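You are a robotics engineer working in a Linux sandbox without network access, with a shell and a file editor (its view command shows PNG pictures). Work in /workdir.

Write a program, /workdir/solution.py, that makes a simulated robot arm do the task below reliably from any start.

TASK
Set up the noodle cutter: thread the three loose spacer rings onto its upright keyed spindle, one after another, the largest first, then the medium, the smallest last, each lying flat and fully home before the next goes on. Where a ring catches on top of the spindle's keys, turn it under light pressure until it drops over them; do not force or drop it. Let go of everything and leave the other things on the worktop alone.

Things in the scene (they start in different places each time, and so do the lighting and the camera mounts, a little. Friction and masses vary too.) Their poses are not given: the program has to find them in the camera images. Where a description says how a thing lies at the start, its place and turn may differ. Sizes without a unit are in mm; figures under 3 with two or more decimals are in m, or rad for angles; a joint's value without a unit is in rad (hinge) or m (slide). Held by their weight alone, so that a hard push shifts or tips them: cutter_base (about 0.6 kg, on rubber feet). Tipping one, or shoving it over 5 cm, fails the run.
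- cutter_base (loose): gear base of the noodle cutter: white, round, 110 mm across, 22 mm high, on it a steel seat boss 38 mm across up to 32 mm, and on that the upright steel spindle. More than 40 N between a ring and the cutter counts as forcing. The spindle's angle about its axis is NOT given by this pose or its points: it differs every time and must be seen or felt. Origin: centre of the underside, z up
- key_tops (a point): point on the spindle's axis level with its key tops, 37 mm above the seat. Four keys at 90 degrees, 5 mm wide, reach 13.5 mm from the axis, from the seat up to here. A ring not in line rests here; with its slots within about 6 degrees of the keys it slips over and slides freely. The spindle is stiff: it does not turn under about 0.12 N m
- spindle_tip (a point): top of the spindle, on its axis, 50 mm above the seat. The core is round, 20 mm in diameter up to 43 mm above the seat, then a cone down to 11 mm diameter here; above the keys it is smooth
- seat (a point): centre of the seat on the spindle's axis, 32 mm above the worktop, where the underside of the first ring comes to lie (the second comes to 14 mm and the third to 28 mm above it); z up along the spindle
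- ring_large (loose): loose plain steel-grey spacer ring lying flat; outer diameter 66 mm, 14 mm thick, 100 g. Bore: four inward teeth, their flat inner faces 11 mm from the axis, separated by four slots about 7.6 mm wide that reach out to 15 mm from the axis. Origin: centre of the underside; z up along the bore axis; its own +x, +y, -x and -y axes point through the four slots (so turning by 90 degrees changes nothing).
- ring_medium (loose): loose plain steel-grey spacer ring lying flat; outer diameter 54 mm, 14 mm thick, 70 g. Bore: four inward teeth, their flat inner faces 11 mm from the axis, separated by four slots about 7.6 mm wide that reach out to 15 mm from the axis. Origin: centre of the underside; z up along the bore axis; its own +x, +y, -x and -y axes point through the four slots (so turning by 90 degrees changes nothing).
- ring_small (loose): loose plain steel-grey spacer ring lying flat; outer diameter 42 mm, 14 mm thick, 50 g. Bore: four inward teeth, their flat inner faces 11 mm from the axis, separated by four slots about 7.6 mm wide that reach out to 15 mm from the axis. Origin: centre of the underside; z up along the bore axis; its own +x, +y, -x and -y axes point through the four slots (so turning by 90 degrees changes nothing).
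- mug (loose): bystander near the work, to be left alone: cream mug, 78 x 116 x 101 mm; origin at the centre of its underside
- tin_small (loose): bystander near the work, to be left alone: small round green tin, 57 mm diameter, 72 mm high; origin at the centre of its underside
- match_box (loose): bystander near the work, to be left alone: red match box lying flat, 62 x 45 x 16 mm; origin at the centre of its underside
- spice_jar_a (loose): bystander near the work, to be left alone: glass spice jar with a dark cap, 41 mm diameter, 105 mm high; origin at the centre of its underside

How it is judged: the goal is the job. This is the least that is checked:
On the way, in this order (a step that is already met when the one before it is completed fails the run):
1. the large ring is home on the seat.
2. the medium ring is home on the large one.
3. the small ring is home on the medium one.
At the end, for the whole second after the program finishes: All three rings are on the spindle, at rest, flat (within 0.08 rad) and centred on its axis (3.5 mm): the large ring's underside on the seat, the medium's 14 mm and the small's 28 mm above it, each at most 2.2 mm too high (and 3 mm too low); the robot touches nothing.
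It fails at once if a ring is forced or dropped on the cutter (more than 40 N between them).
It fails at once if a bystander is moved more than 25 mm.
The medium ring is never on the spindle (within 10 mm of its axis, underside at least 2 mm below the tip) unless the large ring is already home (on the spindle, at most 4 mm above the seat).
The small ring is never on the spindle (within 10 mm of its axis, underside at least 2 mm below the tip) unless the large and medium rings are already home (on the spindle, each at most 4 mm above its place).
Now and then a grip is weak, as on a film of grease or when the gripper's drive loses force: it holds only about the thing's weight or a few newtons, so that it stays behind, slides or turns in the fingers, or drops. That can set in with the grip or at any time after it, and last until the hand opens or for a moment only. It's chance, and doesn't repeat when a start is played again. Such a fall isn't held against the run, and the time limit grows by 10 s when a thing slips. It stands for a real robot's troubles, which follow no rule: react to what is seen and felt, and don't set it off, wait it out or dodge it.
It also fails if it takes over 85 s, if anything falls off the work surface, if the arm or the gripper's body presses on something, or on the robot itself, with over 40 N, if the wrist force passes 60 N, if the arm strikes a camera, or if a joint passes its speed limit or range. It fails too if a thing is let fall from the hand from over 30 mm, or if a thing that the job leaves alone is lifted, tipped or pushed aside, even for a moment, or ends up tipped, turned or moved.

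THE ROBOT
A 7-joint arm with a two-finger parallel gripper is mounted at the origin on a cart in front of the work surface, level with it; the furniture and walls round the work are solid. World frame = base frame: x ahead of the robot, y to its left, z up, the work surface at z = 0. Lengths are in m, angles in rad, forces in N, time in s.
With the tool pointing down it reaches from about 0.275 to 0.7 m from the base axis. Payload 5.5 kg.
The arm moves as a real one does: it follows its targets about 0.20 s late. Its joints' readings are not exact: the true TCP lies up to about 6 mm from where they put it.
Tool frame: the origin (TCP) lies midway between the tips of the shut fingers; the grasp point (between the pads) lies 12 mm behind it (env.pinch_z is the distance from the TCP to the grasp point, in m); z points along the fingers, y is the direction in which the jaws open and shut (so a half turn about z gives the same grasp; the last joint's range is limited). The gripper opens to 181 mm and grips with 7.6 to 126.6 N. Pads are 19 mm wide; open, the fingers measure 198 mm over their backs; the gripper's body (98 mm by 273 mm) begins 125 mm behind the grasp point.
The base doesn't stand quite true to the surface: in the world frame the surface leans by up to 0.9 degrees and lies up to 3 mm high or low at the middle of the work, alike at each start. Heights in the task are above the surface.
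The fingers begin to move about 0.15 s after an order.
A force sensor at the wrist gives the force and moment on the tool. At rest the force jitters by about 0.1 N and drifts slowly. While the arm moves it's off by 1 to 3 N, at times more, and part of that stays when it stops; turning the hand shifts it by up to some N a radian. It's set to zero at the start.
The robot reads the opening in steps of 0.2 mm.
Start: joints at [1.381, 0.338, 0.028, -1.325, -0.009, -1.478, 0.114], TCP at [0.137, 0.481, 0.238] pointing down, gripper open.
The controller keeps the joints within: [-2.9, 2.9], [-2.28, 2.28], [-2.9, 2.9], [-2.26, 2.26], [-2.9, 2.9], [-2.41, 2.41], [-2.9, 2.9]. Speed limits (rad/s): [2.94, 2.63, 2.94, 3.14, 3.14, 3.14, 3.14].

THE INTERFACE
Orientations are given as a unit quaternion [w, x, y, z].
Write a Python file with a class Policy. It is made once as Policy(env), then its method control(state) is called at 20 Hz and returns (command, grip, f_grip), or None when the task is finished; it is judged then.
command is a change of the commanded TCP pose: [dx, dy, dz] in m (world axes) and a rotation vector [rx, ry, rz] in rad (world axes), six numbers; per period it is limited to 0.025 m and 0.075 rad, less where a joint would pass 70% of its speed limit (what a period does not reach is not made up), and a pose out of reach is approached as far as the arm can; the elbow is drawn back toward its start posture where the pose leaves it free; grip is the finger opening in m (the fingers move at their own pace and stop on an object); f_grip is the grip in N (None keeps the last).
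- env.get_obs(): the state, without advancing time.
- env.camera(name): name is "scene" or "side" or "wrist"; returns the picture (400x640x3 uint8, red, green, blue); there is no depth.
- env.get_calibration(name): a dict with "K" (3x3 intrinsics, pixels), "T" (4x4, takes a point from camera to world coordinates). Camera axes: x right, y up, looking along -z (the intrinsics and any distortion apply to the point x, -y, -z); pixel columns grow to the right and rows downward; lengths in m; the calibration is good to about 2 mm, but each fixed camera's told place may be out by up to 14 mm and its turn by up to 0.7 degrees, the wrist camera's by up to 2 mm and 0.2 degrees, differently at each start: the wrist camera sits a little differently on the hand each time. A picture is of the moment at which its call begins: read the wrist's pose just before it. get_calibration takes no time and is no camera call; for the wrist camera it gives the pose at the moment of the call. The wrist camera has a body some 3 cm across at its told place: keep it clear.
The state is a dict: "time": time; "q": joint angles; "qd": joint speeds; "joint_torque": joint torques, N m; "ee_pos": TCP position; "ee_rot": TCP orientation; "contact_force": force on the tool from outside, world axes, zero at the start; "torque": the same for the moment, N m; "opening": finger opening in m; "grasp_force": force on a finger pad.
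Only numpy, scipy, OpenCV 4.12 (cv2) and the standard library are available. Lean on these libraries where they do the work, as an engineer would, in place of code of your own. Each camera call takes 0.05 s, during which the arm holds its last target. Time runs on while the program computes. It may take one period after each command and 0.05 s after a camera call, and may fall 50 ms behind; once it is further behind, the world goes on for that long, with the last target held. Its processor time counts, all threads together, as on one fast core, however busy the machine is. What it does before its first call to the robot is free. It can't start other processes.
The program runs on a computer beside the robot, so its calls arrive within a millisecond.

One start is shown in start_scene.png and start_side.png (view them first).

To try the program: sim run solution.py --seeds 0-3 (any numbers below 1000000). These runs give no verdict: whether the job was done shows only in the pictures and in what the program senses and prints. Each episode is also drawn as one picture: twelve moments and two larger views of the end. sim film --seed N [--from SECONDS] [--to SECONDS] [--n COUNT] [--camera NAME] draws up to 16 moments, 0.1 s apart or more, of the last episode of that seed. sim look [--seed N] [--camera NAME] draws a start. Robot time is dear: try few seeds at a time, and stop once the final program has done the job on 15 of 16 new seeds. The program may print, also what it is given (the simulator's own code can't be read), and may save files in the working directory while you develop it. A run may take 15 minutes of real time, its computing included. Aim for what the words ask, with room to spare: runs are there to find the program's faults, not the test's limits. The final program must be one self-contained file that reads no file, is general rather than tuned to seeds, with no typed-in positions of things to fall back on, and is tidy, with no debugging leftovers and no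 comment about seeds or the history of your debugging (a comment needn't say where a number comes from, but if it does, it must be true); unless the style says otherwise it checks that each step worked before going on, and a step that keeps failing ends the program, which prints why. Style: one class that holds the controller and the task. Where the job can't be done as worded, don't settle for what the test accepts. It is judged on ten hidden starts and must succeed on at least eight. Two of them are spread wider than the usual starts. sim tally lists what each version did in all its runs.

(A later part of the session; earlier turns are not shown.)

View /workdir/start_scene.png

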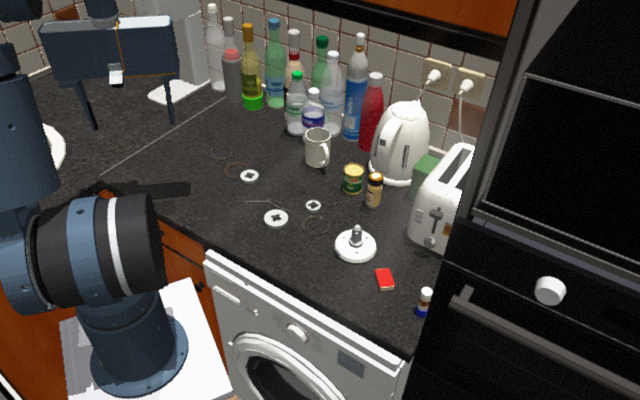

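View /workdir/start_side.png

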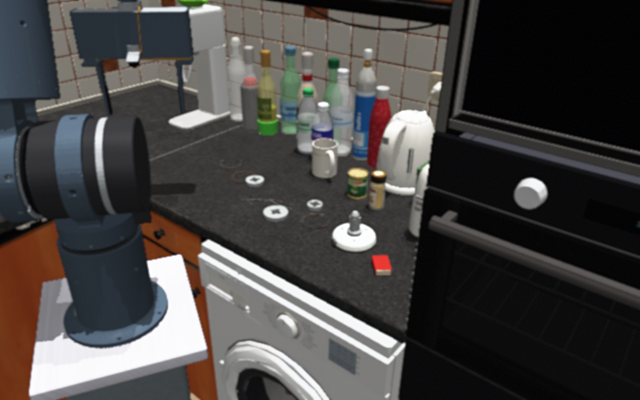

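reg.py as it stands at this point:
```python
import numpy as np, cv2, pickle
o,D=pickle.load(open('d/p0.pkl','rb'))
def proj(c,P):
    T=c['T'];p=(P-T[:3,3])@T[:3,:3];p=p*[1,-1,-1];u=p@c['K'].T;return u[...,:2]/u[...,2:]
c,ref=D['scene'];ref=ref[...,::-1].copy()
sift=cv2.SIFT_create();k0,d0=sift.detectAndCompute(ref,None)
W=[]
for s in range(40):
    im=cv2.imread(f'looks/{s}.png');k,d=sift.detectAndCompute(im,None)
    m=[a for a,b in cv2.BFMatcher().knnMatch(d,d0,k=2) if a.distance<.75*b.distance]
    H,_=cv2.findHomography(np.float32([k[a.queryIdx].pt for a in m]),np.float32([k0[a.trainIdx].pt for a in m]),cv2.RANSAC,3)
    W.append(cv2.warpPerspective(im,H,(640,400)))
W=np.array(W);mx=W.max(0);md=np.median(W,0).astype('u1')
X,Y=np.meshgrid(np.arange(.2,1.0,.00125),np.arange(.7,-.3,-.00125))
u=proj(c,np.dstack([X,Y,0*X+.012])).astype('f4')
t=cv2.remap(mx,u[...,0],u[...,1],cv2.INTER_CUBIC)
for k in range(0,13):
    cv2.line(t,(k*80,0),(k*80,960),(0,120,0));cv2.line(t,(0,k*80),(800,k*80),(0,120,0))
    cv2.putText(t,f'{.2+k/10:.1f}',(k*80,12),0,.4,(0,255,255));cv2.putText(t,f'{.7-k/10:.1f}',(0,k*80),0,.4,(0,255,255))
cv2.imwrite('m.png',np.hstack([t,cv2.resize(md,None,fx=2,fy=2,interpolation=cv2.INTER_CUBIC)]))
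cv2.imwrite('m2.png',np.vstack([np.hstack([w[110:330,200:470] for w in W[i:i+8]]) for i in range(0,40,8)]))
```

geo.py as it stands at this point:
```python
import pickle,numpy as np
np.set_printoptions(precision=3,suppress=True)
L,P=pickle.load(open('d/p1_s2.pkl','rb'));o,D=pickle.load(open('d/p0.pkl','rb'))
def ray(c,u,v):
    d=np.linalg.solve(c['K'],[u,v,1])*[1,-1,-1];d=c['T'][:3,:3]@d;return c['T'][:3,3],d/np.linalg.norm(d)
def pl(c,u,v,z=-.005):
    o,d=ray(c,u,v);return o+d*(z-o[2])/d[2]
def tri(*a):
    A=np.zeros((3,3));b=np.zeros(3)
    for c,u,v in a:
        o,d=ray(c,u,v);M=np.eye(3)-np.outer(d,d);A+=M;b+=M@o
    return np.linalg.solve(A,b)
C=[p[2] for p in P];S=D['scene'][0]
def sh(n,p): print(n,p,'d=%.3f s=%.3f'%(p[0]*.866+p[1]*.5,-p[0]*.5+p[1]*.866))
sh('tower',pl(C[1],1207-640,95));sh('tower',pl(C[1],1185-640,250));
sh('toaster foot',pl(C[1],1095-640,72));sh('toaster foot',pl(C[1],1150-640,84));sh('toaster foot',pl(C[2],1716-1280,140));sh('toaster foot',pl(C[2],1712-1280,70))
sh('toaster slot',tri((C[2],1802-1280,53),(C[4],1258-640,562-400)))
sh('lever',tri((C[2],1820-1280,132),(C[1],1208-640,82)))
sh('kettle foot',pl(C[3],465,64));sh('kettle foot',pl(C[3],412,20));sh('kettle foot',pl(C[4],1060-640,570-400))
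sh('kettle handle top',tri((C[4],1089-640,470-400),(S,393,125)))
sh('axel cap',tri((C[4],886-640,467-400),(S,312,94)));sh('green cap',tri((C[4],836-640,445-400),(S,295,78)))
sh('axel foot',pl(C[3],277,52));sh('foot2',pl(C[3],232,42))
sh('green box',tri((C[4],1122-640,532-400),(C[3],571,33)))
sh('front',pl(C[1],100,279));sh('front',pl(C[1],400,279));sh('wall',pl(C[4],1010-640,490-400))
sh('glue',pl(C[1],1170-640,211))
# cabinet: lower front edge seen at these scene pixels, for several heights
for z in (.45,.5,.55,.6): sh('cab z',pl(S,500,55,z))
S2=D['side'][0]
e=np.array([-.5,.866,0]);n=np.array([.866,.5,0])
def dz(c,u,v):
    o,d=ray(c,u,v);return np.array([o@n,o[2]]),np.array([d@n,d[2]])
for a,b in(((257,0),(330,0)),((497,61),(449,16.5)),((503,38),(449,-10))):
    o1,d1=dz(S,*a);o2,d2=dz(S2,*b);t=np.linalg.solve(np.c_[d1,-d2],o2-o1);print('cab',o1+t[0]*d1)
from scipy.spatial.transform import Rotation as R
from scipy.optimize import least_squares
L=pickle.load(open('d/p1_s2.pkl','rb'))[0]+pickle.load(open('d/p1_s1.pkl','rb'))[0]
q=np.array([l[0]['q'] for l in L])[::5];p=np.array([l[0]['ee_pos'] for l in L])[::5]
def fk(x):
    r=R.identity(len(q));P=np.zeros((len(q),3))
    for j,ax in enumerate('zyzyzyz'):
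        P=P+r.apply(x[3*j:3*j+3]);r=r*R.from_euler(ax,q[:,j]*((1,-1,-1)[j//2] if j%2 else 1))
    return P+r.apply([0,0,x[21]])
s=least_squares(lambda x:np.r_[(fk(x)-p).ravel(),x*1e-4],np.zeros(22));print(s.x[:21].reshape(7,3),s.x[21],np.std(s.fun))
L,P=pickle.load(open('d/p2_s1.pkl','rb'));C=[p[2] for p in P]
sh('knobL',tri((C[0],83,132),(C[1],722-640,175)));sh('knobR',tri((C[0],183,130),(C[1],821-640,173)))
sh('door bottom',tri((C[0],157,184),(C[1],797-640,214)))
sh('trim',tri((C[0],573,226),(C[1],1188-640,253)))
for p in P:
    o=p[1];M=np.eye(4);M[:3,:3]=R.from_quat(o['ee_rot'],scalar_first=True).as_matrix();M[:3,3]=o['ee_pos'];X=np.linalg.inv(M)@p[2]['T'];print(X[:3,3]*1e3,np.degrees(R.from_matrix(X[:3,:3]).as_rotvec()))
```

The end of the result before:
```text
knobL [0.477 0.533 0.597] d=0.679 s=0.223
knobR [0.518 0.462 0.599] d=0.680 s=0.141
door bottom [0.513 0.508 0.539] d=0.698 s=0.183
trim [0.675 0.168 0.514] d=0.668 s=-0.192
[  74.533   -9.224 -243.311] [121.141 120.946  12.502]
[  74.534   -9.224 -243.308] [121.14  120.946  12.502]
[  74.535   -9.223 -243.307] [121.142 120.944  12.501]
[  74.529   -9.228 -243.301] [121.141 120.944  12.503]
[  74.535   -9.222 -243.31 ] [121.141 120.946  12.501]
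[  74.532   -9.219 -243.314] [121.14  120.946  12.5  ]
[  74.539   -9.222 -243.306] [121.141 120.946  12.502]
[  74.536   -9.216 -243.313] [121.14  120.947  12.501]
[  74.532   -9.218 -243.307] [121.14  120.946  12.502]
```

```bash
cd /workdir; cat >> reg.py <<'E'
def pl(u,v,z):
    d=c['T'][:3,:3]@(np.linalg.solve(c['K'],[u,v,1])*[1,-1,-1]);o=c['T'][:3,3];return o+d*(z-o[2])/d[2]
out=[]
for s,w in enumerate(W):
    g=((w.min(2)>140)&(md.min(2)<150)).astype('u1');g[:200]=0;g[:,:280]=0
    g=cv2.morphologyEx(g,cv2.MORPH_CLOSE,np.ones((9,9)));n,l,st,ce=cv2.connectedComponentsWithStats(g);i=1+np.argmax(st[1:,4])
    p=pl(st[i,0]+st[i,2]/2,st[i,1]+st[i,3]-16,.012);out.append((s,p[0]*.866+p[1]*.5,-p[0]*.5+p[1]*.866))
for o in sorted(out,key=lambda o:o[2]):print('%d d=%.3f s=%.3f'%o,end=' | ')
print()
L,P=pickle.load(open('d/p1_s2.pkl','rb'))
def plw(c,u,v,z):
    d=c['T'][:3,:3]@(np.linalg.solve(c['K'],[u,v,1])*[1,-1,-1]);o=c['T'][:3,3];p=o+d*(z-o[2])/d[2];return p[0]*.866+p[1]*.5,-p[0]*.5+p[1]*.866
print('wrist seed2',plw(P[1][2],450,188,.01))
L,P1=pickle.load(open('d/p1_s1.pkl','rb'));print('wrist seed1',plw(P1[2][2],332,123,.01))
# toaster slices
R=[]
for z in (.10,.15,.17,.185):
  row=[]
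  for p in (P[1],P[2],P[4]):
    Dd,Ss=np.meshgrid(np.arange(.55,.75,.0008),np.arange(-.27,-.5,-.0008),indexing='ij');Dd=Dd[::-1]
    u=proj(p[2],np.dstack([Dd*.866-Ss*.5,Dd*.5+Ss*.866,0*Dd+z])).astype('f4')
    t=cv2.remap(p[3][...,::-1],u[...,0],u[...,1],cv2.INTER_CUBIC).copy()
    for d in(.58,.6,.62,.64):y=int((.75-d)/.0008);cv2.line(t,(0,y),(400,y),(0,200,0));cv2.putText(t,str(d),(0,y),0,.35,(0,255,255))
    for d in(-.32,-.35,-.4):y=int((-.27-d)/.0008);cv2.line(t,(y,0),(y,400),(0,200,0))
    row.append(t)
  R.append(np.vstack(row))
cv2.imwrite('m.png',np.hstack(R))
E
python3 reg.py
```

View /workdir/m.png

```text
30 d=0.213 s=-0.388 | 33 d=0.213 s=-0.388 | 20 d=0.212 s=-0.387 | 0 d=0.212 s=-0.387 | 1 d=0.212 s=-0.387 | 10 d=0.212 s=-0.387 | 29 d=0.212 s=-0.387 | 6 d=0.211 s=-0.386 | 11 d=0.211 s=-0.386 | 28 d=0.211 s=-0.386 | 14 d=0.210 s=-0.384 | 17 d=0.210 s=-0.383 | 18 d=0.209 s=-0.382 | 19 d=0.209 s=-0.382 | 23 d=0.209 s=-0.382 | 26 d=0.209 s=-0.382 | 37 d=0.209 s=-0.382 | 39 d=0.209 s=-0.382 | 2 d=0.209 s=-0.382 | 13 d=0.207 s=-0.380 | 25 d=0.225 s=-0.380 | 31 d=0.479 s=-0.379 | 34 d=0.224 s=-0.374 | 15 d=0.419 s=-0.356 | 35 d=0.186 s=-0.348 | 22 d=0.185 s=-0.347 | 3 d=0.184 s=-0.347 | 8 d=0.419 s=-0.326 | 21 d=0.458 s=-0.311 | 9 d=0.523 s=-0.309 | 32 d=0.525 s=-0.299 | 36 d=0.506 s=-0.294 | 4 d=0.406 s=-0.278 | 27 d=0.472 s=-0.262 | 7 d=0.473 s=-0.242 | 16 d=0.481 s=-0.213 | 38 d=0.564 s=-0.207 | 5 d=0.448 s=-0.171 | 24 d=0.415 s=-0.158 | 12 d=0.442 s=-0.103 | 
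wrist seed2 (np.float64(0.4635775868985491), np.float64(-0.3247248205612966))
wrist seed1 (np.float64(0.460350767337449), np.float64(-0.2210686239966916))
```

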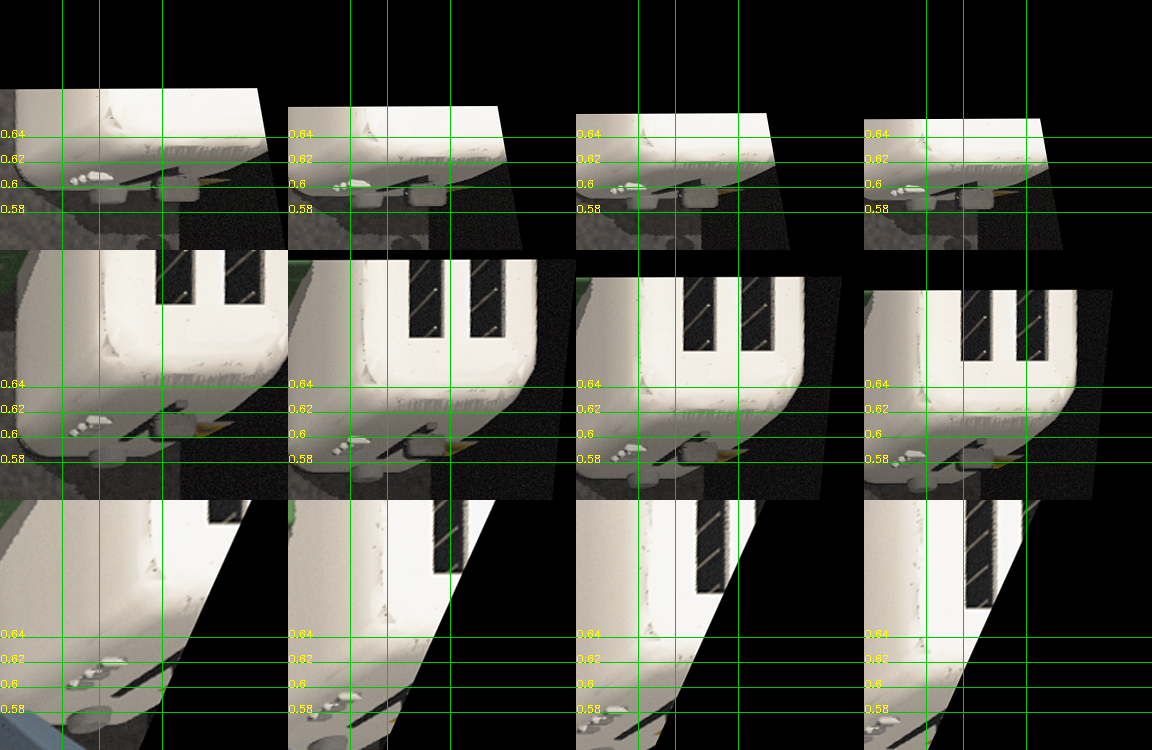

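```bash
cd /workdir; sed -i 's/g\[:200\]=0;g\[:,:280\]=0/g[:200]=0;g[:,:280]=0;cv2.fillPoly(g,[np.int32([[200,235],[430,365],[430,400],[200,400]])],0);g[:,412:]=0/' reg.py; python3 reg.py
```

```text
31 d=0.464 s=-0.357 | 15 d=0.419 s=-0.356 | 23 d=0.469 s=-0.354 | 6 d=0.518 s=-0.334 | 2 d=0.458 s=-0.333 | 0 d=0.430 s=-0.332 | 30 d=0.413 s=-0.328 | 8 d=0.419 s=-0.326 | 35 d=0.479 s=-0.315 | 20 d=0.417 s=-0.313 | 21 d=0.458 s=-0.311 | 9 d=0.523 s=-0.309 | 10 d=0.461 s=-0.306 | 34 d=0.485 s=-0.303 | 11 d=0.404 s=-0.299 | 32 d=0.525 s=-0.299 | 36 d=0.506 s=-0.294 | 33 d=0.478 s=-0.288 | 28 d=0.439 s=-0.279 | 4 d=0.406 s=-0.278 | 25 d=0.497 s=-0.270 | 19 d=0.488 s=-0.268 | 17 d=0.430 s=-0.266 | 27 d=0.472 s=-0.262 | 22 d=0.482 s=-0.255 | 18 d=0.560 s=-0.245 | 7 d=0.473 s=-0.242 | 1 d=0.459 s=-0.232 | 13 d=0.432 s=-0.220 | 29 d=0.437 s=-0.216 | 16 d=0.481 s=-0.213 | 3 d=0.504 s=-0.211 | 38 d=0.564 s=-0.207 | 26 d=0.404 s=-0.196 | 37 d=0.468 s=-0.177 | 5 d=0.448 s=-0.171 | 24 d=0.415 s=-0.158 | 14 d=0.453 s=-0.155 | 39 d=0.464 s=-0.136 | 12 d=0.442 s=-0.103 | 
wrist seed2 (np.float64(0.4635775868985491), np.float64(-0.3247248205612966))
wrist seed1 (np.float64(0.460350767337449), np.float64(-0.2210686239966916))
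```

```bash
cd /workdir; cat > solution.py <<'E'
"""Thread three spacer rings onto the keyed spindle of the noodle cutter.

The wrist camera finds the rings, the cutter and the angle of its keys. Each ring
is gripped lightly, measured in the hand, lined up over the spindle and lowered
by feel. The fingers then gauge whether it is home.

Units are m, rad, N and s. Poses are 4x4 matrices. The hand frame is the tool
frame turned half a turn about x, so that its z is up when the fingers point down.
"""
from types import SimpleNamespace

import cv2
import numpy as np
from scipy import ndimage
from scipy.optimize import least_squares
from scipy.spatial.transform import Rotation

DT = 0.05
DEG = np.pi / 180
QUARTER = np.pi / 2
UP = np.array([0.0, 0.0, 1.0])
FLIP = Rotation.from_euler("x", np.pi)

# The parts. Heights on the spindle count from the seat.
RINGS = (("large", 0.033), ("medium", 0.027), ("small", 0.021))
THICK = 0.014
TOOTH_FACE, TOOTH_HALF, SLOT_END = 0.011, 0.0056, 0.015
BASE_RADIUS, BASE_RIM, BASE_TOP, SEAT = 0.055, 0.016, 0.022, 0.032
KEY_TOP, CONE_FOOT, TIP = 0.037, 0.043, 0.050
CORE_RADIUS, TIP_RADIUS, KEY_REACH, KEY_HALF = 0.010, 0.0055, 0.0135, 0.0025

# The hand.
BODY_HALF, BODY_LOW = (0.049, 0.1365), 0.137
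CAMERA_REACH, CAMERA_LOW = 0.095, 0.225
WRIST_HEIGHT = 0.456
FINGER_HALF, FINGER_THICK = 0.010, 0.016
LAST_ROW = 286          # the gripper's body hides the picture below this row
GRIP_FORCE = 9.0        # light: the ring slides in the fingers before it is forced
GRIP_HEIGHT = 0.0045    # fingertips above the ring's underside
FINGER_GAP = 0.010      # between pad and ring on the way in
SQUEEZE = 0.010         # how much narrower than the ring the fingers are told to shut

# The fixed kitchen, used only to keep clear of it. Counter coordinates are
# (depth into the counter, distance to the left along it).
COUNTER_YAW = 30 * DEG
COUNTER = Rotation.from_euler("z", COUNTER_YAW).as_matrix()[:2, :2]
TOWER_SIDE = -0.477
FIXTURES = (            # front depth, right end, left end, height
    (0.260, -2.000, TOWER_SIDE, 2.000),     # oven tower
    (0.605, -0.480, -0.317, 0.185),         # toaster
    (0.583, -0.400, -0.365, 0.160),         # its lever
    (0.730, -0.320, -0.200, 0.160),         # box
    (0.770, -0.480, 1.000, 0.350),          # kettle and bottles
)
WRIST_DEPTH = ((0.0, 0.05), (0.655, 0.610))  # hand height, depth allowed by the wall cabinet
SURVEYS = ((0.50, -0.09, 0.33), (0.52, -0.24, 0.28), (0.50, 0.12, 0.30), (0.38, -0.05, 0.30))
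TRAVEL_HEIGHT = 0.128   # a carried ring clears the tallest bystander
MAX_REACH = 0.72

# Contact.
TOUCH_FORCE, PRESS_FORCE, BUMP_FORCE = 2.5, 5.0, 25.0
CREEP, SLIDE, TURN_RATE = 0.003, 0.025, 16 * DEG
TRIES = 5


class Policy:
    def __init__(self, env):
        self.env = env
        self.state = env.get_obs()
        self.goal = self.hand()
        self.commanded = self.goal.copy()
        self.trim = np.zeros(3)
        self.opening = self.state["opening"]
        self.held = None
        self.views = []
        self.rings = [
            SimpleNamespace(name=name, radius=radius, home=i * THICK, pose=None,
                            in_hand=None, on_spindle=False)
            for i, (name, radius) in enumerate(RINGS)]
        self.base = None
        self.axis = UP
        self.key_angle = None
        self.steps = self.task()

    def control(self, state):
        self.state = state
        try:
            return next(self.steps), self.opening, GRIP_FORCE
        except StopIteration:
            print("All three rings are home.")
        except RuntimeError as reason:
            print(f"Stopped: {reason}.")
        return None

    def note(self, text):
        print(f"{self.state['time']:5.1f} s  {text}")

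    # ------------------------------------------------------------------ the task

    def task(self):
        yield from self.survey(self.rings)
        yield from self.study_cutter()
        for ring in self.rings:
            yield from self.mount(ring)
        yield from self.settle()

    def mount(self, ring):
        """Bring one ring home, from wherever it is or comes to lie."""
        for _ in range(TRIES):
            if ring.on_spindle:
                ready = yield from self.regrip(ring)
            else:
                ready = (yield from self.pick(ring)) and (yield from self.line_up(ring))
            if ready:
                yield from self.thread(ring)
            if (yield from self.let_go_and_check(ring)):
                self.note(f"the {ring.name} ring is home")
                return
        yield from self.rise()
        raise RuntimeError(f"the {ring.name} ring is not home after {TRIES} tries")

    def survey(self, rings, required=True):
        """Look down from one station after another until the rings and the cutter are found."""
        self.views = []
        for ring in rings:
            ring.pose = None
        for depth, left, height in SURVEYS:
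            yield from self.travel(self.pose([*COUNTER @ [depth, left], height], COUNTER_YAW))
            yield from self.settle(0.006)
            view = self.look()
            if self.base is None:
                self.base = self.find_base(view)
            for ring in rings:
                if ring.pose is None:
                    ring.pose = self.find_ring(view, ring)
            missing = [f"the {ring.name} ring" for ring in rings if ring.pose is None]
            missing += ["the cutter"] * (self.base is None)
            if not missing:
                return
        if required:
            raise RuntimeError(f"cannot find {', '.join(missing)}")

    def study_cutter(self):
        """Measure the spindle from straight above, then its keys from a slant."""
        yaw = self.best_place_yaw(COUNTER_YAW + np.arange(-120, 121, 5) * DEG)[0]
        hand = self.pose(self.base[:3, 3] + [0, 0, TRAVEL_HEIGHT - 0.015], yaw)
        camera = self.views[0].camera_in_hand[:3, 3] * [1, 1, 0]
        views = []
        for target in (hand @ self.pose(-camera), hand):
            yield from self.travel(target)
            yield from self.settle(0.003)
            views.append(self.look())
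        self.measure_spindle(views)
        self.key_angle = self.find_keys(self.views)

    def pick(self, ring):
        """Grip a loose ring and lift it; true if it is in the hand and lies well there."""
        self.opening = 2 * (ring.radius + FINGER_GAP)
        yaw = self.grip_yaw(ring)
        above = np.r_[ring.pose[:2, 3], self.base[2, 3] + TRAVEL_HEIGHT]
        yield from self.travel(self.pose(above, yaw))
        yield from self.settle(0.003)
        if not self.measure_ring(ring, self.look()):
            self.note(f"the {ring.name} ring is not where it was seen")
            ring.pose = None
            return False
        better = self.grip_yaw(ring)
        if abs(better - yaw) > 12 * DEG:
            yield from self.move(self.pose(above, better))
        grip = self.pose(self.at(ring.pose, [0, 0, GRIP_HEIGHT]), better)
        yield from self.move(self.shifted(grip, 0.022 * UP))
        yield from self.settle(0.003)
        self.measure_ring(ring, self.look())
        grip = self.pose(self.at(ring.pose, [0, 0, GRIP_HEIGHT]), better)
        yield from self.move(grip, speed=0.05)
        yield from self.settle(0.002)
        ring.in_hand = np.linalg.inv(self.hand()) @ ring.pose
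        if not (yield from self.close_on(ring)):
            self.note(f"the fingers missed the {ring.name} ring")
            ring.pose = None
            return False
        yield from self.rise()
        if self.slipped():
            return False
        return (yield from self.check_in_hand(ring, self.look(), 6))

    def check_in_hand(self, ring, view, reach):
        """Measure the ring in the fingers; one that has slid or tilted is put back."""
        if self.measure_in_hand(ring, view, reach):
            return True
        self.note(f"the {ring.name} ring sits badly in the fingers")
        yield from self.put_down(ring)
        return False

    def put_down(self, ring):
        spot = self.at(ring.pose, [0, 0, GRIP_HEIGHT])
        yaw = self.grip_yaw(ring)
        yield from self.travel(self.pose(spot + [0, 0, TRAVEL_HEIGHT], yaw))
        yield from self.move(self.pose(spot + [0, 0, ring.radius], yaw))
        yield from self.settle(0.003)
        rest = self.force()
        while not self.slipped() and self.hand()[2, 3] > spot[2] and self.force()[2] < rest[2] + 8:
            yield self.step(self.shifted(self.goal, -SLIDE * DT * UP))
        yield from self.open_round(ring)
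        ring.pose = None

    def line_up(self, ring):
        """Hold the ring just over the spindle's tip with its slots in line with the keys."""
        offset = self.key_angle - self.yaw_of(ring.in_hand)
        yaw = self.best_place_yaw(offset + np.arange(-4, 5) * QUARTER)[0]
        turn = yaw + self.yaw_of(ring.in_hand)
        over = self.hand_for(ring, TIP + 0.008, turn)
        yield from self.travel(self.shifted(over, 0.02 * UP))
        yield from self.move(over)
        yield from self.settle(0.0015)
        if self.slipped():
            return False
        view = self.look()
        if not (yield from self.check_in_hand(ring, view, 3)):
            return False
        self.remeasure_base(view)
        turn = self.key_angle + self.wrap(turn - self.key_angle, 0) \
            + QUARTER * round((turn - self.key_angle) / QUARTER)
        yield from self.move(self.hand_for(ring, TIP + 0.003, turn))
        yield from self.settle(0.0004)
        return not self.slipped()

    def thread(self, ring):
        """Lower the ring by feel, turning it where it catches, until it rests at home."""
        rest = yield from self.tare()
        for _ in range(3):
            yield from self.lower(ring, rest)
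            height = self.height_of(ring)
            ring.on_spindle = height < TIP - 0.004
            if self.slipped() or height < ring.home + 0.003:
                return
            if height > CONE_FOOT:
                self.note(f"the {ring.name} ring met the spindle's tip")
                return
            self.note(f"the {ring.name} ring caught {height * 1000:.0f} mm above the seat; turning it")
            if not (yield from self.turn_until_it_drops(ring, rest)):
                return
            self.key_angle = self.yaw_of(self.hand() @ ring.in_hand)

    def lower(self, ring, rest):
        """Go down the spindle until the ring touches, creeping where it may do so."""
        speed = 0.0
        while not self.slipped():
            load = self.force() - rest
            height = self.height_of(ring)
            if load[2] > TOUCH_FORCE or height < ring.home - 0.0025:
                break
            ordered = height + self.goal[2, 3] - self.hand()[2, 3]
            level = KEY_TOP if height > KEY_TOP - 0.0015 else ring.home
            wanted = np.clip((ordered - level - 0.001) * 5, CREEP, SLIDE)
            speed = min(wanted, speed + 0.005)
            yield self.feel_step(-speed * DT, 0.0, load)
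        self.unload()

    def turn_until_it_drops(self, ring, rest):
        """Turn the ring to and fro under light pressure; true once it has gone over the keys."""
        low, high = self.turning_room()
        low = max(low, min(-14 * DEG, high - 100 * DEG), -50 * DEG - max(0, 50 * DEG - high))
        high = min(high, low + 100 * DEG)
        caught, angle = self.height_of(ring), 0.0
        deadline = self.state["time"] + 14.0
        for target in (min(14 * DEG, high), low, high):
            while abs(target - angle) > 1e-6:
                if self.slipped() or self.state["time"] > deadline:
                    return False
                load = self.force() - rest
                if self.height_of(ring) < caught - 0.0015 and load[2] < TOUCH_FORCE:
                    return True
                pressed = load[2] > 0.3 * PRESS_FORCE
                turn = np.clip(target - angle, -TURN_RATE * DT, TURN_RATE * DT) * pressed
                angle += turn
                lift = 1.2e-5 * (load[2] - PRESS_FORCE) if pressed else -0.7 * CREEP * DT
                yield self.feel_step(lift, turn, load, ring.in_hand[:3, 3])
        return False

    def let_go_and_check(self, ring):
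        """End a try with the hand empty and high; true if the ring is home."""
        slipped = self.slipped()
        if slipped:
            self.note(f"the {ring.name} ring slipped out of the fingers")
        elif self.held and not ring.on_spindle:
            yield from self.rise()
            yield from self.put_down(ring)
        yield from self.open_round(ring)
        if not ring.on_spindle:
            yield from self.rise()
            near = np.linalg.norm(self.hand()[:2, 3] - self.base[:2, 3]) < 0.03
            yield from self.survey([ring], required=not near)
            if ring.pose is not None:
                return False
            ring.on_spindle = True
            yield from self.hover_over_spindle(ring)
        turn = self.yaw_of(self.goal @ ring.in_hand)
        if slipped or self.height_of(ring) > KEY_TOP + 0.004:
            yield from self.move(self.hand_for(ring, ring.home, turn), speed=0.06)
            yield from self.settle(0.002)
            if not (yield from self.gauge(ring)):
                ring.on_spindle = False
                yield from self.rise()
                yield from self.survey([ring])
                return False
        yield from self.move(self.hand_for(ring, ring.home + THICK, turn), speed=0.06)
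        yield from self.settle(0.002)
        too_high = yield from self.gauge(ring)
        if too_high:
            self.note(f"the {ring.name} ring is on the spindle but not home")
        yield from self.rise()
        return not too_high

    def gauge(self, ring):
        """True if the fingers, shutting at this height, meet the ring."""
        found = yield from self.close_on(ring)
        yield from self.open_round(ring)
        return found

    def hover_over_spindle(self, ring):
        """Come over the spindle with open fingers, leaving room to turn one way."""
        yaw = self.best_place_yaw(COUNTER_YAW + np.arange(-120, 121, 5) * DEG)[0]
        ring.in_hand = self.pose([*ring.in_hand[:2, 3], -GRIP_HEIGHT])
        yield from self.travel(self.hand_for(ring, TIP + 0.025, yaw))
        yield from self.settle(0.002)
        self.remeasure_base(self.look())

    def regrip(self, ring):
        """Grip a ring that rests on top of the keys."""
        yield from self.hover_over_spindle(ring)
        yield from self.move(self.hand_for(ring, KEY_TOP, self.yaw_of(self.goal)), speed=0.1)
        yield from self.settle(0.0008)
        if not (yield from self.close_on(ring)):
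            return False
        yield from self.move(self.shifted(self.goal, 0.002 * UP))
        yield from self.settle(0.0008)
        return True

    # ------------------------------------------------------------------ planning

    def hand_for(self, ring, height, turn):
        """Hand pose that holds the ring on the spindle's axis at this height and turn."""
        centre = self.base[:3, 3] + (SEAT + height) * self.axis
        return self.pose(centre, turn) @ np.linalg.inv(ring.in_hand)

    def height_of(self, ring):
        """Height of the held ring's underside above the seat."""
        return (self.hand() @ ring.in_hand)[2, 3] - self.base[2, 3] - SEAT

    def body_clearance(self, position, yaws):
        """Least distance from the gripper's body and camera to the kitchen, for each yaw."""
        x, y = BODY_HALF
        side = np.linspace(-1, 1, 21)
        outline = np.r_[x + 1j * y * side, -x + 1j * y * side,
                        x * side + 1j * y, x * side - 1j * y, CAMERA_REACH]
        low = position[2] + np.r_[np.full(len(outline) - 1, BODY_LOW), CAMERA_LOW]
        points = complex(*position[:2] @ COUNTER) \
            + np.exp(1j * (np.atleast_1d(yaws) - COUNTER_YAW))[:, None] * outline
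        gaps = []
        for front, right, left, top in FIXTURES:
            out = np.array([front - points.real, np.maximum(right - points.imag, points.imag - left),
                            np.broadcast_to(low - top, points.shape)])
            gaps.append(np.linalg.norm(np.maximum(out, 0), axis=0) + np.minimum(out[:2].max(0), 0)
                        * (out[2] < 0))
        return np.min(gaps, axis=(0, 2))

    def yaw_cost(self, position, yaws, swing):
        """Cost of hand yaws at a place: tightness within the swing, and an awkward wrist."""
        cost = 0.3 * np.abs(yaws - COUNTER_YAW)
        cost += 100 * (np.abs(yaws - np.arctan2(position[1], position[0])) > 135 * DEG)
        for offset, weight in ((0, 1.0), (-swing, 0.15), (swing, 0.15)):
            gap = self.body_clearance(position, yaws + offset)
            cost += weight * (np.clip(0.025 - gap, 0, None) / 0.007) ** 2
        return cost

    def place_cost(self, yaws):
        return self.yaw_cost(self.base[:3, 3] + [0, 0, SEAT + GRIP_HEIGHT], yaws, 12 * DEG)

    def best_place_yaw(self, yaws):
        cost = self.place_cost(yaws)
        return yaws[np.argmin(cost)], cost.min()

    def turning_room(self):
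        """How far the hand can turn either way from here without nearing the kitchen."""
        turns = np.arange(0, 101, 2) * DEG
        position, yaw = self.goal[:3, 3], self.yaw_of(self.goal)
        azimuth = np.arctan2(position[1], position[0])
        room = []
        for sign in (-1, 1):
            yaws = yaw + sign * turns
            gap = self.body_clearance(position, yaws)
            free = (gap >= min(0.006, gap[0])) & (np.abs(yaws - azimuth) < 150 * DEG)
            room.append(sign * turns[max(np.argmin(np.r_[free, False]) - 1, 0)])
        return room

    def grip_yaw(self, ring):
        """Yaw that keeps the fingers clear at the ring and the body clear at both ends."""
        yaws = COUNTER_YAW + np.arange(-120, 121, 3) * DEG
        position = self.at(ring.pose, [0, 0, GRIP_HEIGHT])
        cost = self.yaw_cost(position, yaws, 0.0) + 0.3 * np.abs(yaws - self.yaw_of(self.goal))
        cost += (np.clip(0.018 - self.finger_clearance(ring, yaws), 0, None) / 0.004) ** 2
        placed = self.wrap(yaws + self.key_angle - self.yaw_of(ring.pose), QUARTER)
        options = placed[:, None] + np.arange(-1, 3) * QUARTER
        cost += (self.place_cost(options.ravel()).reshape(options.shape)
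                 + 0.2 * np.abs(options - yaws[:, None])).min(1)
        # The pads can leave the ring as it lies only if it slopes about the jaws' axis.
        slope = self.hand_lean(position) + ring.pose[:2, 2]
        cost += ((slope[1] * np.cos(yaws) - slope[0] * np.sin(yaws)) / (2.5 * DEG)) ** 2
        return yaws[np.argmin(cost)]

    def finger_clearance(self, ring, yaws):
        """Distance from the open fingers to anything that no picture shows to be worktop."""
        cell, cells = 0.002, 60
        grid = np.stack(np.meshgrid(*[np.arange(-cells, cells + 1) * cell] * 2, [0.0],
                                    indexing="ij"), -1)[:, :, 0] + ring.pose[:3, 3]
        rim = self.at(ring.pose, np.r_[self.circle(ring.radius + 0.004, 0)[0],
                                       self.circle(ring.radius + 0.004, THICK)[0]])
        slices = np.array([grid + height * UP for height in (0.005, 0.04, 0.075)])
        blocked = np.ones(slices.shape[:3], bool)
        for view in self.views[:1] + self.views[1:][-3:]:
            free = self.worktop_mask(view)
            cv2.fillConvexPoly(free, cv2.convexHull(self.project(view, rim).astype(np.int32)), 1)
            for layer, points in zip(blocked, slices):
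                layer &= self.sample(free, self.project(view, points)) == 0
        blocked[1:] &= ndimage.binary_dilation(blocked[0], iterations=8)
        blocked = ndimage.binary_opening(blocked.any(0), iterations=1)
        blocked[0, 0] = True
        distance = (ndimage.distance_transform_edt(~blocked) - ndimage.distance_transform_edt(blocked)) * cell
        across = ring.radius + FINGER_GAP + np.array([0, 0.5, 1]) * FINGER_THICK
        pads = (np.array([-1, 0, 1])[:, None] * FINGER_HALF + 1j * np.r_[across, -across]).ravel()
        points = np.exp(1j * yaws)[:, None] * pads / cell + cells * (1 + 1j)
        return ndimage.map_coordinates(distance, [points.real, points.imag], order=1).min(1)

    def hand_lean(self, position):
        """Lean (as the hand's z, seen from above, negated) that keeps the wrist off the wall cabinet."""
        excess = position[:2] @ COUNTER[:, 0] - np.interp(position[2], *WRIST_DEPTH)
        return COUNTER[:, 0] * max(excess, 0) / WRIST_HEIGHT

    def keep_clear(self, pose):
        """The pose, leaned away from the wall cabinet and held off the oven tower."""
        pose = pose.copy()
        lean = self.hand_lean(pose[:3, 3])
        pose[:3, :3] = Rotation.from_rotvec([lean[1], -lean[0], 0]).as_matrix() @ pose[:3, :3]
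        x, y = COUNTER[:, 1] @ pose[:2, :2]
        extent = max(abs(x) * BODY_HALF[0] + abs(y) * BODY_HALF[1], -x * CAMERA_REACH)
        margin = np.interp(pose[2, 3], (0.105, 0.12), (0.0, 0.015))
        pose[:2, 3] += COUNTER[:, 1] * max(TOWER_SIDE + extent + margin - pose[:2, 3] @ COUNTER[:, 1], 0)
        return pose

    # ------------------------------------------------------------------ motion

    def hand(self, state=None):
        state = state or self.state
        pose = self.pose(state["ee_pos"])
        pose[:3, :3] = (Rotation.from_quat(state["ee_rot"], scalar_first=True) * FLIP).as_matrix()
        return pose

    def force(self):
        return np.array(self.state["contact_force"])

    def slipped(self):
        return self.held is not None and self.state["opening"] < 2 * self.held.radius - 0.5 * SQUEEZE

    def step(self, goal):
        """The command that takes the arm's target to this hand pose."""
        self.goal = goal
        target = self.shifted(self.keep_clear(goal), self.trim)
        shift = target[:3, 3] - self.commanded[:3, 3]
        turn = Rotation.from_matrix(target[:3, :3] @ self.commanded[:3, :3].T).as_rotvec()
        share = 1 / max(1.0, np.linalg.norm(shift) / 0.0245, np.linalg.norm(turn) / 0.074)
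        self.commanded[:3, 3] += share * shift
        self.commanded[:3, :3] = Rotation.from_rotvec(share * turn).as_matrix() @ self.commanded[:3, :3]
        return share * np.r_[shift, turn]

    def error(self):
        return self.keep_clear(self.goal)[:3, 3] - self.state["ee_pos"]

    def feel_step(self, lift, turn, load, pivot=(0, 0, 0)):
        """A small step on the spindle: give way to side loads, but not to joint friction."""
        self.trim[:2] += 0.15 * self.error()[:2]
        side = np.linalg.norm(load[:2])
        give = 3e-5 * load[:2] * min(max(side - 1.5, 0), 5) / max(side, 1e-9)
        goal = self.goal @ self.pose(pivot, turn) @ self.pose(-np.array(pivot))
        return self.step(self.shifted(goal, lift * self.axis + np.r_[give, 0]))

    def unload(self):
        """Stop pushing: take the target's height back to where the hand is."""
        self.goal = self.shifted(self.goal, -min(self.error()[2], 0) * 0.8 * UP)

    def move(self, target, speed=0.3):
        """Move smoothly to a hand pose; ends early if the ring slips out."""
        start = self.goal
        shift = target[:3, 3] - start[:3, 3]
        turn = Rotation.from_matrix(start[:3, :3].T @ target[:3, :3]).as_rotvec()
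        azimuth = np.arctan2(start[1, 3], start[0, 3])
        way = self.wrap(self.yaw_of(target) - azimuth) - self.wrap(self.yaw_of(start) - azimuth)
        turn[2] += 2 * np.pi * round((way - turn[2]) / (2 * np.pi))
        distance = np.linalg.norm(shift)
        duration = max(distance / speed, abs(turn[2]) / 0.95, np.sqrt(distance / 0.35), DT)
        count = int(np.ceil(duration / DT))
        rest = self.force()
        for share in 0.5 - 0.5 * np.cos(np.pi * np.arange(1, count + 1) / count):
            if self.slipped():
                return
            if np.linalg.norm(self.force() - rest) > BUMP_FORCE:
                yield from self.back_off()
            pose = self.shifted(start, share * shift)
            pose[:3, :3] = start[:3, :3] @ Rotation.from_rotvec(share * turn).as_matrix()
            yield self.step(pose if share < 1 else target)

    def back_off(self):
        push = self.force() / np.linalg.norm(self.force())
        retreat = self.shifted(self.goal, 0.005 * push - self.error())
        for _ in range(10):
            yield self.step(retreat)
        raise RuntimeError("the hand ran into something")

    def rise(self):
        """Go straight up to the travel height, if the hand is below it."""
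        lift = (0.0 if self.base is None else self.base[2, 3]) + TRAVEL_HEIGHT - self.goal[2, 3]
        if lift > 0.001:
            yield from self.move(self.shifted(self.goal, lift * UP))

    def travel(self, target):
        """Go to a pose over the top of everything on the worktop."""
        if np.linalg.norm(target[:2, 3] - self.goal[:2, 3]) < 0.08 \
                and np.linalg.norm(target[:2, 3] - self.base[:2, 3]) < 0.08 \
                and self.goal[2, 3] > self.base[2, 3] + SEAT + TIP + 0.02 and self.held is None:
            yield from self.move(target)
            return
        yield from self.rise()
        lift = max(0.0, (0.0 if self.base is None else self.base[2, 3]) + TRAVEL_HEIGHT - target[2, 3])
        yield from self.move(self.shifted(target, lift * UP))
        if lift > 0:
            yield from self.move(target)

    def settle(self, tolerance=0.003):
        """Wait until the hand is still and on its goal, trimming out what friction leaves."""
        for i in range(40):
            before = np.array(self.state["ee_pos"])
            yield self.step(self.goal)
            error = self.error()
            speed = np.linalg.norm(self.state["ee_pos"] - before) / DT
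            on_goal = np.linalg.norm(error * [1, 1, 0.5]) < tolerance
            if self.slipped() or (i >= 2 and on_goal and speed < 6 * tolerance):
                return
            if i >= 5:
                self.trim += 0.15 * error

    def tare(self):
        readings = []
        for _ in range(3):
            yield self.step(self.goal)
            readings.append(self.force())
        return np.mean(readings, axis=0)

    def close_on(self, ring):
        """Shut the fingers; true if they stop on something as wide as the ring."""
        self.opening = 2 * ring.radius - SQUEEZE
        self.goal = self.shifted(self.goal, -self.error()[2] * UP)
        for i in range(25):
            before = self.state["opening"]
            yield self.step(self.goal)
            if i >= 4 and abs(self.state["opening"] - before) < 0.0003:
                break
        if abs(self.state["opening"] - 2 * ring.radius) > 0.003:
            return False
        self.held = ring
        return True

    def open_round(self, ring):
        self.held = None
        self.opening = 2 * (ring.radius + FINGER_GAP)
        for _ in range(20):
            if self.state["opening"] > 2 * ring.radius + 0.006:
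                break
            yield self.step(self.goal)

    # ------------------------------------------------------------------ vision

    def look(self):
        hand = self.hand(self.env.get_obs())
        calibration = self.env.get_calibration("wrist")
        view = self.make_view(self.env.camera("wrist"), calibration, hand)
        if self.held is None:
            self.views.append(view)
        return view

    @staticmethod
    def make_view(picture, calibration, hand):
        rgb = np.ascontiguousarray(picture[:LAST_ROW])
        camera = np.array(calibration["T"])
        return SimpleNamespace(rgb=rgb, grey=rgb.mean(2, dtype=np.float32), K=np.array(calibration["K"]),
                               T=camera, camera_in_hand=np.linalg.inv(hand) @ camera)

    @staticmethod
    def project(view, points):
        pixels = ((points - view.T[:3, 3]) @ view.T[:3, :3] * [1, -1, -1]) @ view.K.T
        return pixels[..., :2] / pixels[..., 2:]

    @staticmethod
    def sample(image, pixels, border=cv2.BORDER_CONSTANT):
        return cv2.remap(image, pixels.astype(np.float32), None, cv2.INTER_LINEAR, borderMode=border)

    @staticmethod
    def worktop_mask(view):
        """1 where the picture shows worktop, lit or in shadow."""
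        smooth = cv2.blur(view.rgb, (3, 3)).astype(np.float32)
        brightest, darkest = smooth.max(2), smooth.min(2)
        usual = np.percentile(view.grey[::4, ::4], 65)
        thing = (darkest > 1.3 * usual) | (brightest - darkest > 0.33 * brightest + 10)
        return 1 - cv2.morphologyEx(thing.astype(np.uint8), cv2.MORPH_OPEN, np.ones((3, 3), np.uint8))

    def discs(self, view, radius, height, bored):
        """Centres of the likeliest bright discs of this radius in a level plane, best first."""
        cell = 0.0015
        offsets = np.arange(-330, 331) * cell
        plane = np.dstack([*np.meshgrid(view.T[0, 3] + offsets, view.T[1, 3] + offsets),
                           np.full((len(offsets),) * 2, height)])
        flat = np.log(self.sample(view.grey, self.project(view, plane), cv2.BORDER_REPLICATE) + 15)
        slopes = np.array([cv2.Sobel(flat, cv2.CV_32F, 1 - i, i) / 8 for i in (0, 1)])
        slopes /= np.hypot(*slopes) + 0.04
        span = int(radius / cell) + 3
        spokes = np.array(np.meshgrid(*[np.arange(-span, span + 1) * cell] * 2))
        distance = np.hypot(*spokes) + 1e-9

        def outward(at, width):
            weight = np.exp(-0.5 * ((distance - at) / width) ** 2)
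            return sum(cv2.filter2D(slope, -1, spoke / distance * weight / weight.sum())
                       for slope, spoke in zip(slopes, spokes))

        score = -outward(radius, 0.001)
        if bored:
            score = np.minimum(score, 2 * outward(0.012, 0.0015))
        peaks = (score == cv2.dilate(score, np.ones((15, 15), np.uint8))) & (score > 0.2)
        peaks &= np.hypot(plane[..., 0], plane[..., 1]) < MAX_REACH
        return plane[peaks][np.argsort(-score[peaks])][:4]

    def find_base(self, view):
        for centre in self.discs(view, BASE_RADIUS, BASE_RIM, False):
            pose, quality = self.fit([view], [self.circle(BASE_RADIUS, BASE_RIM)],
                                     self.pose(centre * [1, 1, 0]), (0.01, 0.01, 0.005, 0, 0, 0), 4)
            if quality > 0.6 and abs(pose[2, 3]) < 0.02:
                return pose
        return None

    def find_ring(self, view, ring):
        for centre in self.discs(view, ring.radius, THICK, True):
            start = self.pose(centre - THICK * UP)
            start = start @ self.pose([0, 0, 0], self.slot_angle(view, start))
            pose, quality = self.fit([view], self.ring_outline(ring), start,
                                     (0.01, 0.01, 0.005, 0, 0, 0.3), 3)
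            if quality > 0.6 and abs(pose[2, 3]) < 0.02:
                return pose
        return None

    def slot_angle(self, view, pose):
        """Turn from the pose's x axis to the slots, which are darker than the teeth."""
        points = self.circle(0.0132, THICK, 72)[0]
        shade = self.sample(view.grey, self.project(view, self.at(pose, points))[None])[0]
        return np.angle(-np.sum(shade * (points[:, 0] + 1j * points[:, 1]) ** 4)) / 4

    def measure_ring(self, ring, view):
        pose, quality = self.fit([view], self.ring_outline(ring), ring.pose,
                                 (0.01, 0.01, 0.004, 0, 0, 0.3), 8)
        if quality > 0.55:
            ring.pose = pose
        return quality > 0.55

    def measure_in_hand(self, ring, view, reach):
        """Update the ring's pose in the hand; false if it is not seen lying level there."""
        view = SimpleNamespace(**{**vars(view), "T": view.camera_in_hand})
        pose, quality = self.fit([view], self.ring_outline(ring), ring.in_hand,
                                 (0.003, 0.003, 0.001, 0, 0, 0.2), reach)
        if quality < 0.45:
            return False
        ring.in_hand = pose
        return True

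    def measure_spindle(self, views):
        rim = [self.circle(BASE_RADIUS, BASE_RIM, 96)]
        base, quality = self.fit(views, rim, self.base, (0.01, 0.01, 0.005, 0, 0, 0), 8)
        if quality < 0.5:
            raise RuntimeError("the cutter cannot be measured")
        self.base = base
        top = [self.circle(TIP_RADIUS, SEAT + TIP, 24), self.circle(CORE_RADIUS, SEAT + CONE_FOOT, 36, 0)]
        spindle, quality = self.fit(views[:1], top, base, (0.002, 0.002, 0, 0, 0, 0), 2.5)
        slope = (spindle[:3, 3] - base[:3, 3]) / (SEAT + CONE_FOOT - BASE_RIM)
        if quality > 0.5 and np.linalg.norm(slope) < 2 * DEG:
            self.axis = UP + slope
            self.base = self.shifted(base, -BASE_RIM * slope)

    def remeasure_base(self, view):
        """Correct the cutter's place from as much of its rim as the hand leaves in sight."""
        lean = BASE_RIM * (self.axis - UP)
        points, normals, signs = self.circle(BASE_RADIUS, BASE_RIM, 144)
        front = normals @ (view.T[:3, 3] - self.at(view.T @ np.linalg.inv(view.camera_in_hand), [0, 0, 0])) > -0.005
        base, quality = self.fit([view], [(points[front], normals[front], signs[front])],
                                 self.shifted(self.base, lean), (0.005, 0.005, 0, 0, 0, 0), 8)
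        if quality < 0.5:
            raise RuntimeError("the cutter is not where it was")
        self.base = self.shifted(base, -lean)

    def find_keys(self, views):
        """Angle at which the outlines of the four key tops best match edges in the pictures."""
        angles = np.arange(90) * DEG
        along = np.array([0.0112, 0.0120, 0.0128])
        across = np.array([-0.0015, 0, 0.0015])
        outline = np.r_[along + 1j * KEY_HALF, along - 1j * KEY_HALF, KEY_REACH + 1j * across]
        outward = np.repeat([1j, -1j, 1], 3)
        turns = np.exp(1j * (angles[:, None] + np.arange(4) * QUARTER))[..., None]
        centre = self.base[:3, 3] + (SEAT + KEY_TOP) * self.axis
        score = np.zeros(len(angles))
        for view in views[1:]:
            inner, outer = (
                self.sample(view.grey, self.project(view, centre + self.spatial(
                    turns * (outline + side * 0.0008 * outward)).reshape(len(angles), -1, 3)))
                for side in (-1, 1))
            contrast = (inner - outer).reshape(len(angles), 4, 3, 3).mean(3)
            score += np.sqrt(np.abs(contrast)).sum((1, 2)) + np.sqrt(np.maximum(contrast[..., :2].min(2), 0)).sum(1)
        self.key_score = score
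        return angles[np.argmax(ndimage.gaussian_filter1d(score, 2, mode="wrap"))]

    def fit(self, views, outlines, pose, spread, reach):
        """Move a pose until its outlines lie on edges in the pictures.

        spread says how far the pose may be out along and about its own axes (0 holds
        it), reach how many pixels away an edge may be at first. Returns the pose and
        the share of the outline that has an edge on it.
        """
        points, normals, signs = (np.concatenate(part) for part in zip(*outlines))
        spread = np.r_[spread, 0.25]    # the last is the bloom of bright edges, in pixels
        free = spread > 0
        change = np.zeros(7)

        def moved(values):
            change[free] = values * spread[free]
            step = self.pose(change[:3])
            step[:3, :3] = cv2.Rodrigues(change[3:6])[0]
            return pose @ step

        def misses(values):
            placed = self.at(moved(values), points)
            return np.concatenate([
                (np.sum((self.project(view, placed) - edge) * direction, 1) + change[6] * signs)[found]
                for view, (edge, direction, found) in zip(views, edges)])

        values = np.zeros(free.sum())
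        for window in (reach, max(reach / 2, 2), 1.5):
            edges = [self.edges(view, moved(values), points, normals, signs, window) for view in views]
            values = least_squares(
                lambda v: np.r_[2 * np.arctan(misses(v) / (0.5 * window)) * min(1, 2 / window) * 1.5, v],
                values, method="lm", max_nfev=60, xtol=1e-3, ftol=1e-3).x
        quality = np.sum(np.abs(misses(values)) < 0.7) / (len(points) * len(views))
        return moved(values), quality

    def edges(self, view, pose, points, normals, signs, reach):
        """The strongest edge across each outline point: sign 1 is darker outside, 0 either way."""
        pixels = self.project(view, self.at(pose, points))
        direction = self.project(view, self.at(pose, points + 1e-4 * normals)) - pixels
        direction /= np.linalg.norm(direction, axis=1, keepdims=True)
        offsets = np.arange(-reach - 1, reach + 1.01, 0.25)
        profile = self.sample(view.grey, pixels[:, None] + offsets[:, None] * direction[:, None],
                              cv2.BORDER_REPLICATE)
        fall = -ndimage.gaussian_filter1d(profile, 2, axis=1, order=1, mode="nearest") * 4
        fall = np.where(signs[:, None] == 0, np.abs(fall), fall)
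        best = np.argmax(fall * np.exp(-0.25 * (offsets / reach) ** 2), axis=1).clip(1, len(offsets) - 2)
        before, peak, after = (fall[np.arange(len(best)), best + i] for i in (-1, 0, 1))
        fine = np.clip(0.5 * (after - before) / np.maximum(2 * peak - before - after, 1e-6), -2, 2)
        found = (peak > 4) & (np.abs(offsets[best]) <= reach)
        return pixels + (offsets[best] + 0.25 * fine)[:, None] * direction, direction, found

    # ------------------------------------------------------------------ geometry

    def circle(self, radius, height, count=48, sign=1):
        """An outline: points, their normals away from the surface, and the sign of the edge."""
        normals = self.spatial(np.exp(2j * np.pi * np.arange(count) / count))
        return radius * normals + height * UP, normals, np.full(count, sign)

    def ring_outline(self, ring):
        """The rim and the toothed bore of a ring's top face."""
        arc = np.exp(1j * np.array([-14, 0, 14]) * DEG)
        face = TOOTH_FACE + 1j * TOOTH_HALF * np.array([-0.65, -0.2, 0.2, 0.65])
        flanks = np.array([[0.0120], [0.0127]]) + 1j * TOOTH_HALF * np.array([-1, 1])
        diagonal = np.exp(1j * np.pi / 4)
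        points = np.r_[SLOT_END * arc, diagonal * face, diagonal * flanks.ravel()]
        normals = np.r_[-arc, -diagonal * np.ones(4), diagonal * np.array([-1j, 1j, -1j, 1j])]
        turns = (1j ** np.arange(4))[:, None]
        bore = (self.spatial((turns * points).ravel()) + THICK * UP,
                self.spatial((turns * normals).ravel()), np.ones(4 * len(points)))
        return [self.circle(ring.radius, THICK, 60), bore]

    @staticmethod
    def spatial(planar):
        return np.stack([planar.real, planar.imag, np.zeros(planar.shape)], -1)

    @staticmethod
    def pose(position, yaw=0.0):
        pose = np.eye(4)
        pose[:2, :2] = [[np.cos(yaw), -np.sin(yaw)], [np.sin(yaw), np.cos(yaw)]]
        pose[:3, 3] = position
        return pose

    @staticmethod
    def shifted(pose, shift):
        pose = pose.copy()
        pose[:3, 3] += shift
        return pose

    @staticmethod
    def at(pose, points):
        return np.asarray(points) @ pose[:3, :3].T + pose[:3, 3]

    @staticmethod
    def yaw_of(pose):
        return np.arctan2(pose[1, 0], pose[0, 0])

    @staticmethod
    def wrap(angle, period=2 * np.pi):
        return (angle + period / 2) % period - period / 2
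E
python3 - <<'E'
s=open('/workdir/solution.py').read()
s=s.replace('''        turn = self.key_angle + self.wrap(turn - self.key_angle, 0) \\
            + QUARTER * round((turn - self.key_angle) / QUARTER)
''','')
open('/workdir/solution.py','w').write(s)
E
cat > off.py <<'E'
import pickle,numpy as np,cv2,time
from solution import *
np.set_printoptions(precision=2,suppress=True,linewidth=200)
class E:
    def __init__(s,o): s.o=o
    def get_obs(s): return s.o
def load(f):
    L,P=pickle.load(open(f,'rb'))[:2];p=Policy(E(P[0][1]))
    return p,[p.make_view(x[3],x[2],p.hand(x[1])) for x in P]
def sh(P): return None if P is None else np.r_[P[:3,3]*1e3,np.degrees(Policy.yaw_of(P))%90]
if __name__=='__main__':
  for f in('d/p1_s2.pkl','d/p1_s1.pkl'):
    p,V=load(f)
    for v in V[:8]:
        t=time.process_time();print(sh(p.find_base(v)),[sh(p.find_ring(v,r)) for r in p.rings],time.process_time()-t)
  p.base=p.find_base(V[0])
  for a,b in((2,3),(1,3),(2,5),(2,4)):
    p.axis=UP;p.measure_spindle([V[a],V[b]]);print(sh(p.base),np.degrees(p.axis[:2]),np.degrees(p.find_keys([0,V[a],V[b]])))
  for v in V[1:7]:
    b=p.base.copy();p.remeasure_base(v);print(sh(p.base),np.degrees(p.find_keys([0,v])));p.base=b
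  p2,V2=load('d/p2_s1.pkl');r=p.rings[0];r.pose=p.find_ring(V[0],r)
  for v in V[5:7]+V2[2:5]: print(p.measure_ring(r,v),sh(r.pose))
  r.in_hand=V2[4].camera_in_hand@np.linalg.inv(V2[4].T)@r.pose
  for v in V2[4:]: print(p.measure_in_hand(r,v,4),sh(r.in_hand))
  p.remeasure_base(V2[7]);print(sh(p.base))
E
python3 off.py
```

```text
None [array([577.44, 136.14,  -5.73,  77.8 ]), array([472.05, 182.75, -10.22,  23.49]), array([474.6 , 437.67, -15.77,   5.56])] 1.139125464
[562.25 -49.89  -8.93   0.  ] [array([576.46, 137.5 , -10.51,  77.83]), array([470.01, 185.04, -12.06,  22.19]), array([472.14, 441.78, -16.64,   5.9 ])] 0.9478753629999996
[561.56 -49.39  -8.98   0.  ] [array([576.86, 138.19, -10.09,  77.63]), array([470.82, 186.16, -14.32,  22.06]), array([473.32, 443.24, -18.08,   5.51])] 0.9737721620000004
None [array([577.6 , 136.29,  -5.05,  76.62]), array([472.82, 182.92,  -9.11,  22.03]), array([475.95, 437.47, -15.38,   5.83])] 0.9723227699999999
None [array([575.5 , 136.57,  -1.34,  78.85]), None, array([477.52, 438.91, -16.55,   6.05])] 1.1692864650000008
[508.95  37.93  -6.66   0.  ] [array([430.8 , 134.16,  -8.56,  42.82]), array([394.35, 404.3 , -12.85,  15.33]), array([616.7 , 115.18,  -8.92,  58.78])] 0.9771074209999995
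[508.06  38.14 -17.73   0.  ] [array([428.63, 137.49,  -9.71,  42.17]), None, None] 1.3223795470000006
None [array([428.67, 137.58,  -9.2 ,  42.34]), None, None] 1.196862982999999
[507.6   37.85 -13.21   0.  ] [array([428.62, 136.74,  -8.17,  42.6 ]), None, array([614.97, 118.1 ,  -9.14,  59.06])] 1.0517297269999997
[509.17  38.54 -13.77   0.  ] [None, None, array([616.62, 119.11,  -9.  ,  58.81])] 1.2957144879999998
[507.93  37.86  -8.97   0.  ] [array([429.89, 135.46,  -8.15,  42.47]), array([392.64, 407.38, -13.25,  16.44]), array([616.34, 116.61,  -9.06,  58.94])] 0.9569886269999994
[508.61  38.75  -8.66   0.  ] [array([430.05, 135.91,  -9.61,  42.5 ]), None, None] 1.154498705
None [None, array([396.24, 402.72, -12.16,  16.19]), None] 1.1891231120000008
[508.01  37.96 -13.37   0.  ] [-0.19  0.73] 9.0
[508.08  38.   -11.47   0.  ] [-0.28  0.74] 10.0
[508.29  38.01 -12.65   0.  ] [-0.4   0.71] 9.0
[508.19  38.4  -18.8    0.  ] [-0.36  0.25] 9.0
[508.18  38.06 -18.8    0.  ] 9.0
[508.32  38.19 -18.8    0.  ] 9.0
[507.08  37.32 -18.8    0.  ] 87.0
[508.67  38.57 -18.8    0.  ] 18.0
[508.49  34.78 -18.8    0.  ] 79.0
[509.44  35.13 -18.8    0.  ] 88.0
True [429.89 135.47  -8.17  42.49]
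True [430.05 135.91  -9.7   42.49]
True [429.82 135.36  -9.09  42.44]
True [430.13 135.48  -7.24  42.37]
True [432.09 129.32  -7.32  41.79]
True [-3.5   1.6  -7.64 11.8 ]
True [-3.57  1.63 -7.83 11.85]
True [-3.44  1.65 -7.36 11.78]
True [-3.12  1.66 -6.76 11.84]
True [-3.68  1.64 -4.7  11.89]
[507.07  37.27 -18.8    0.  ]
```

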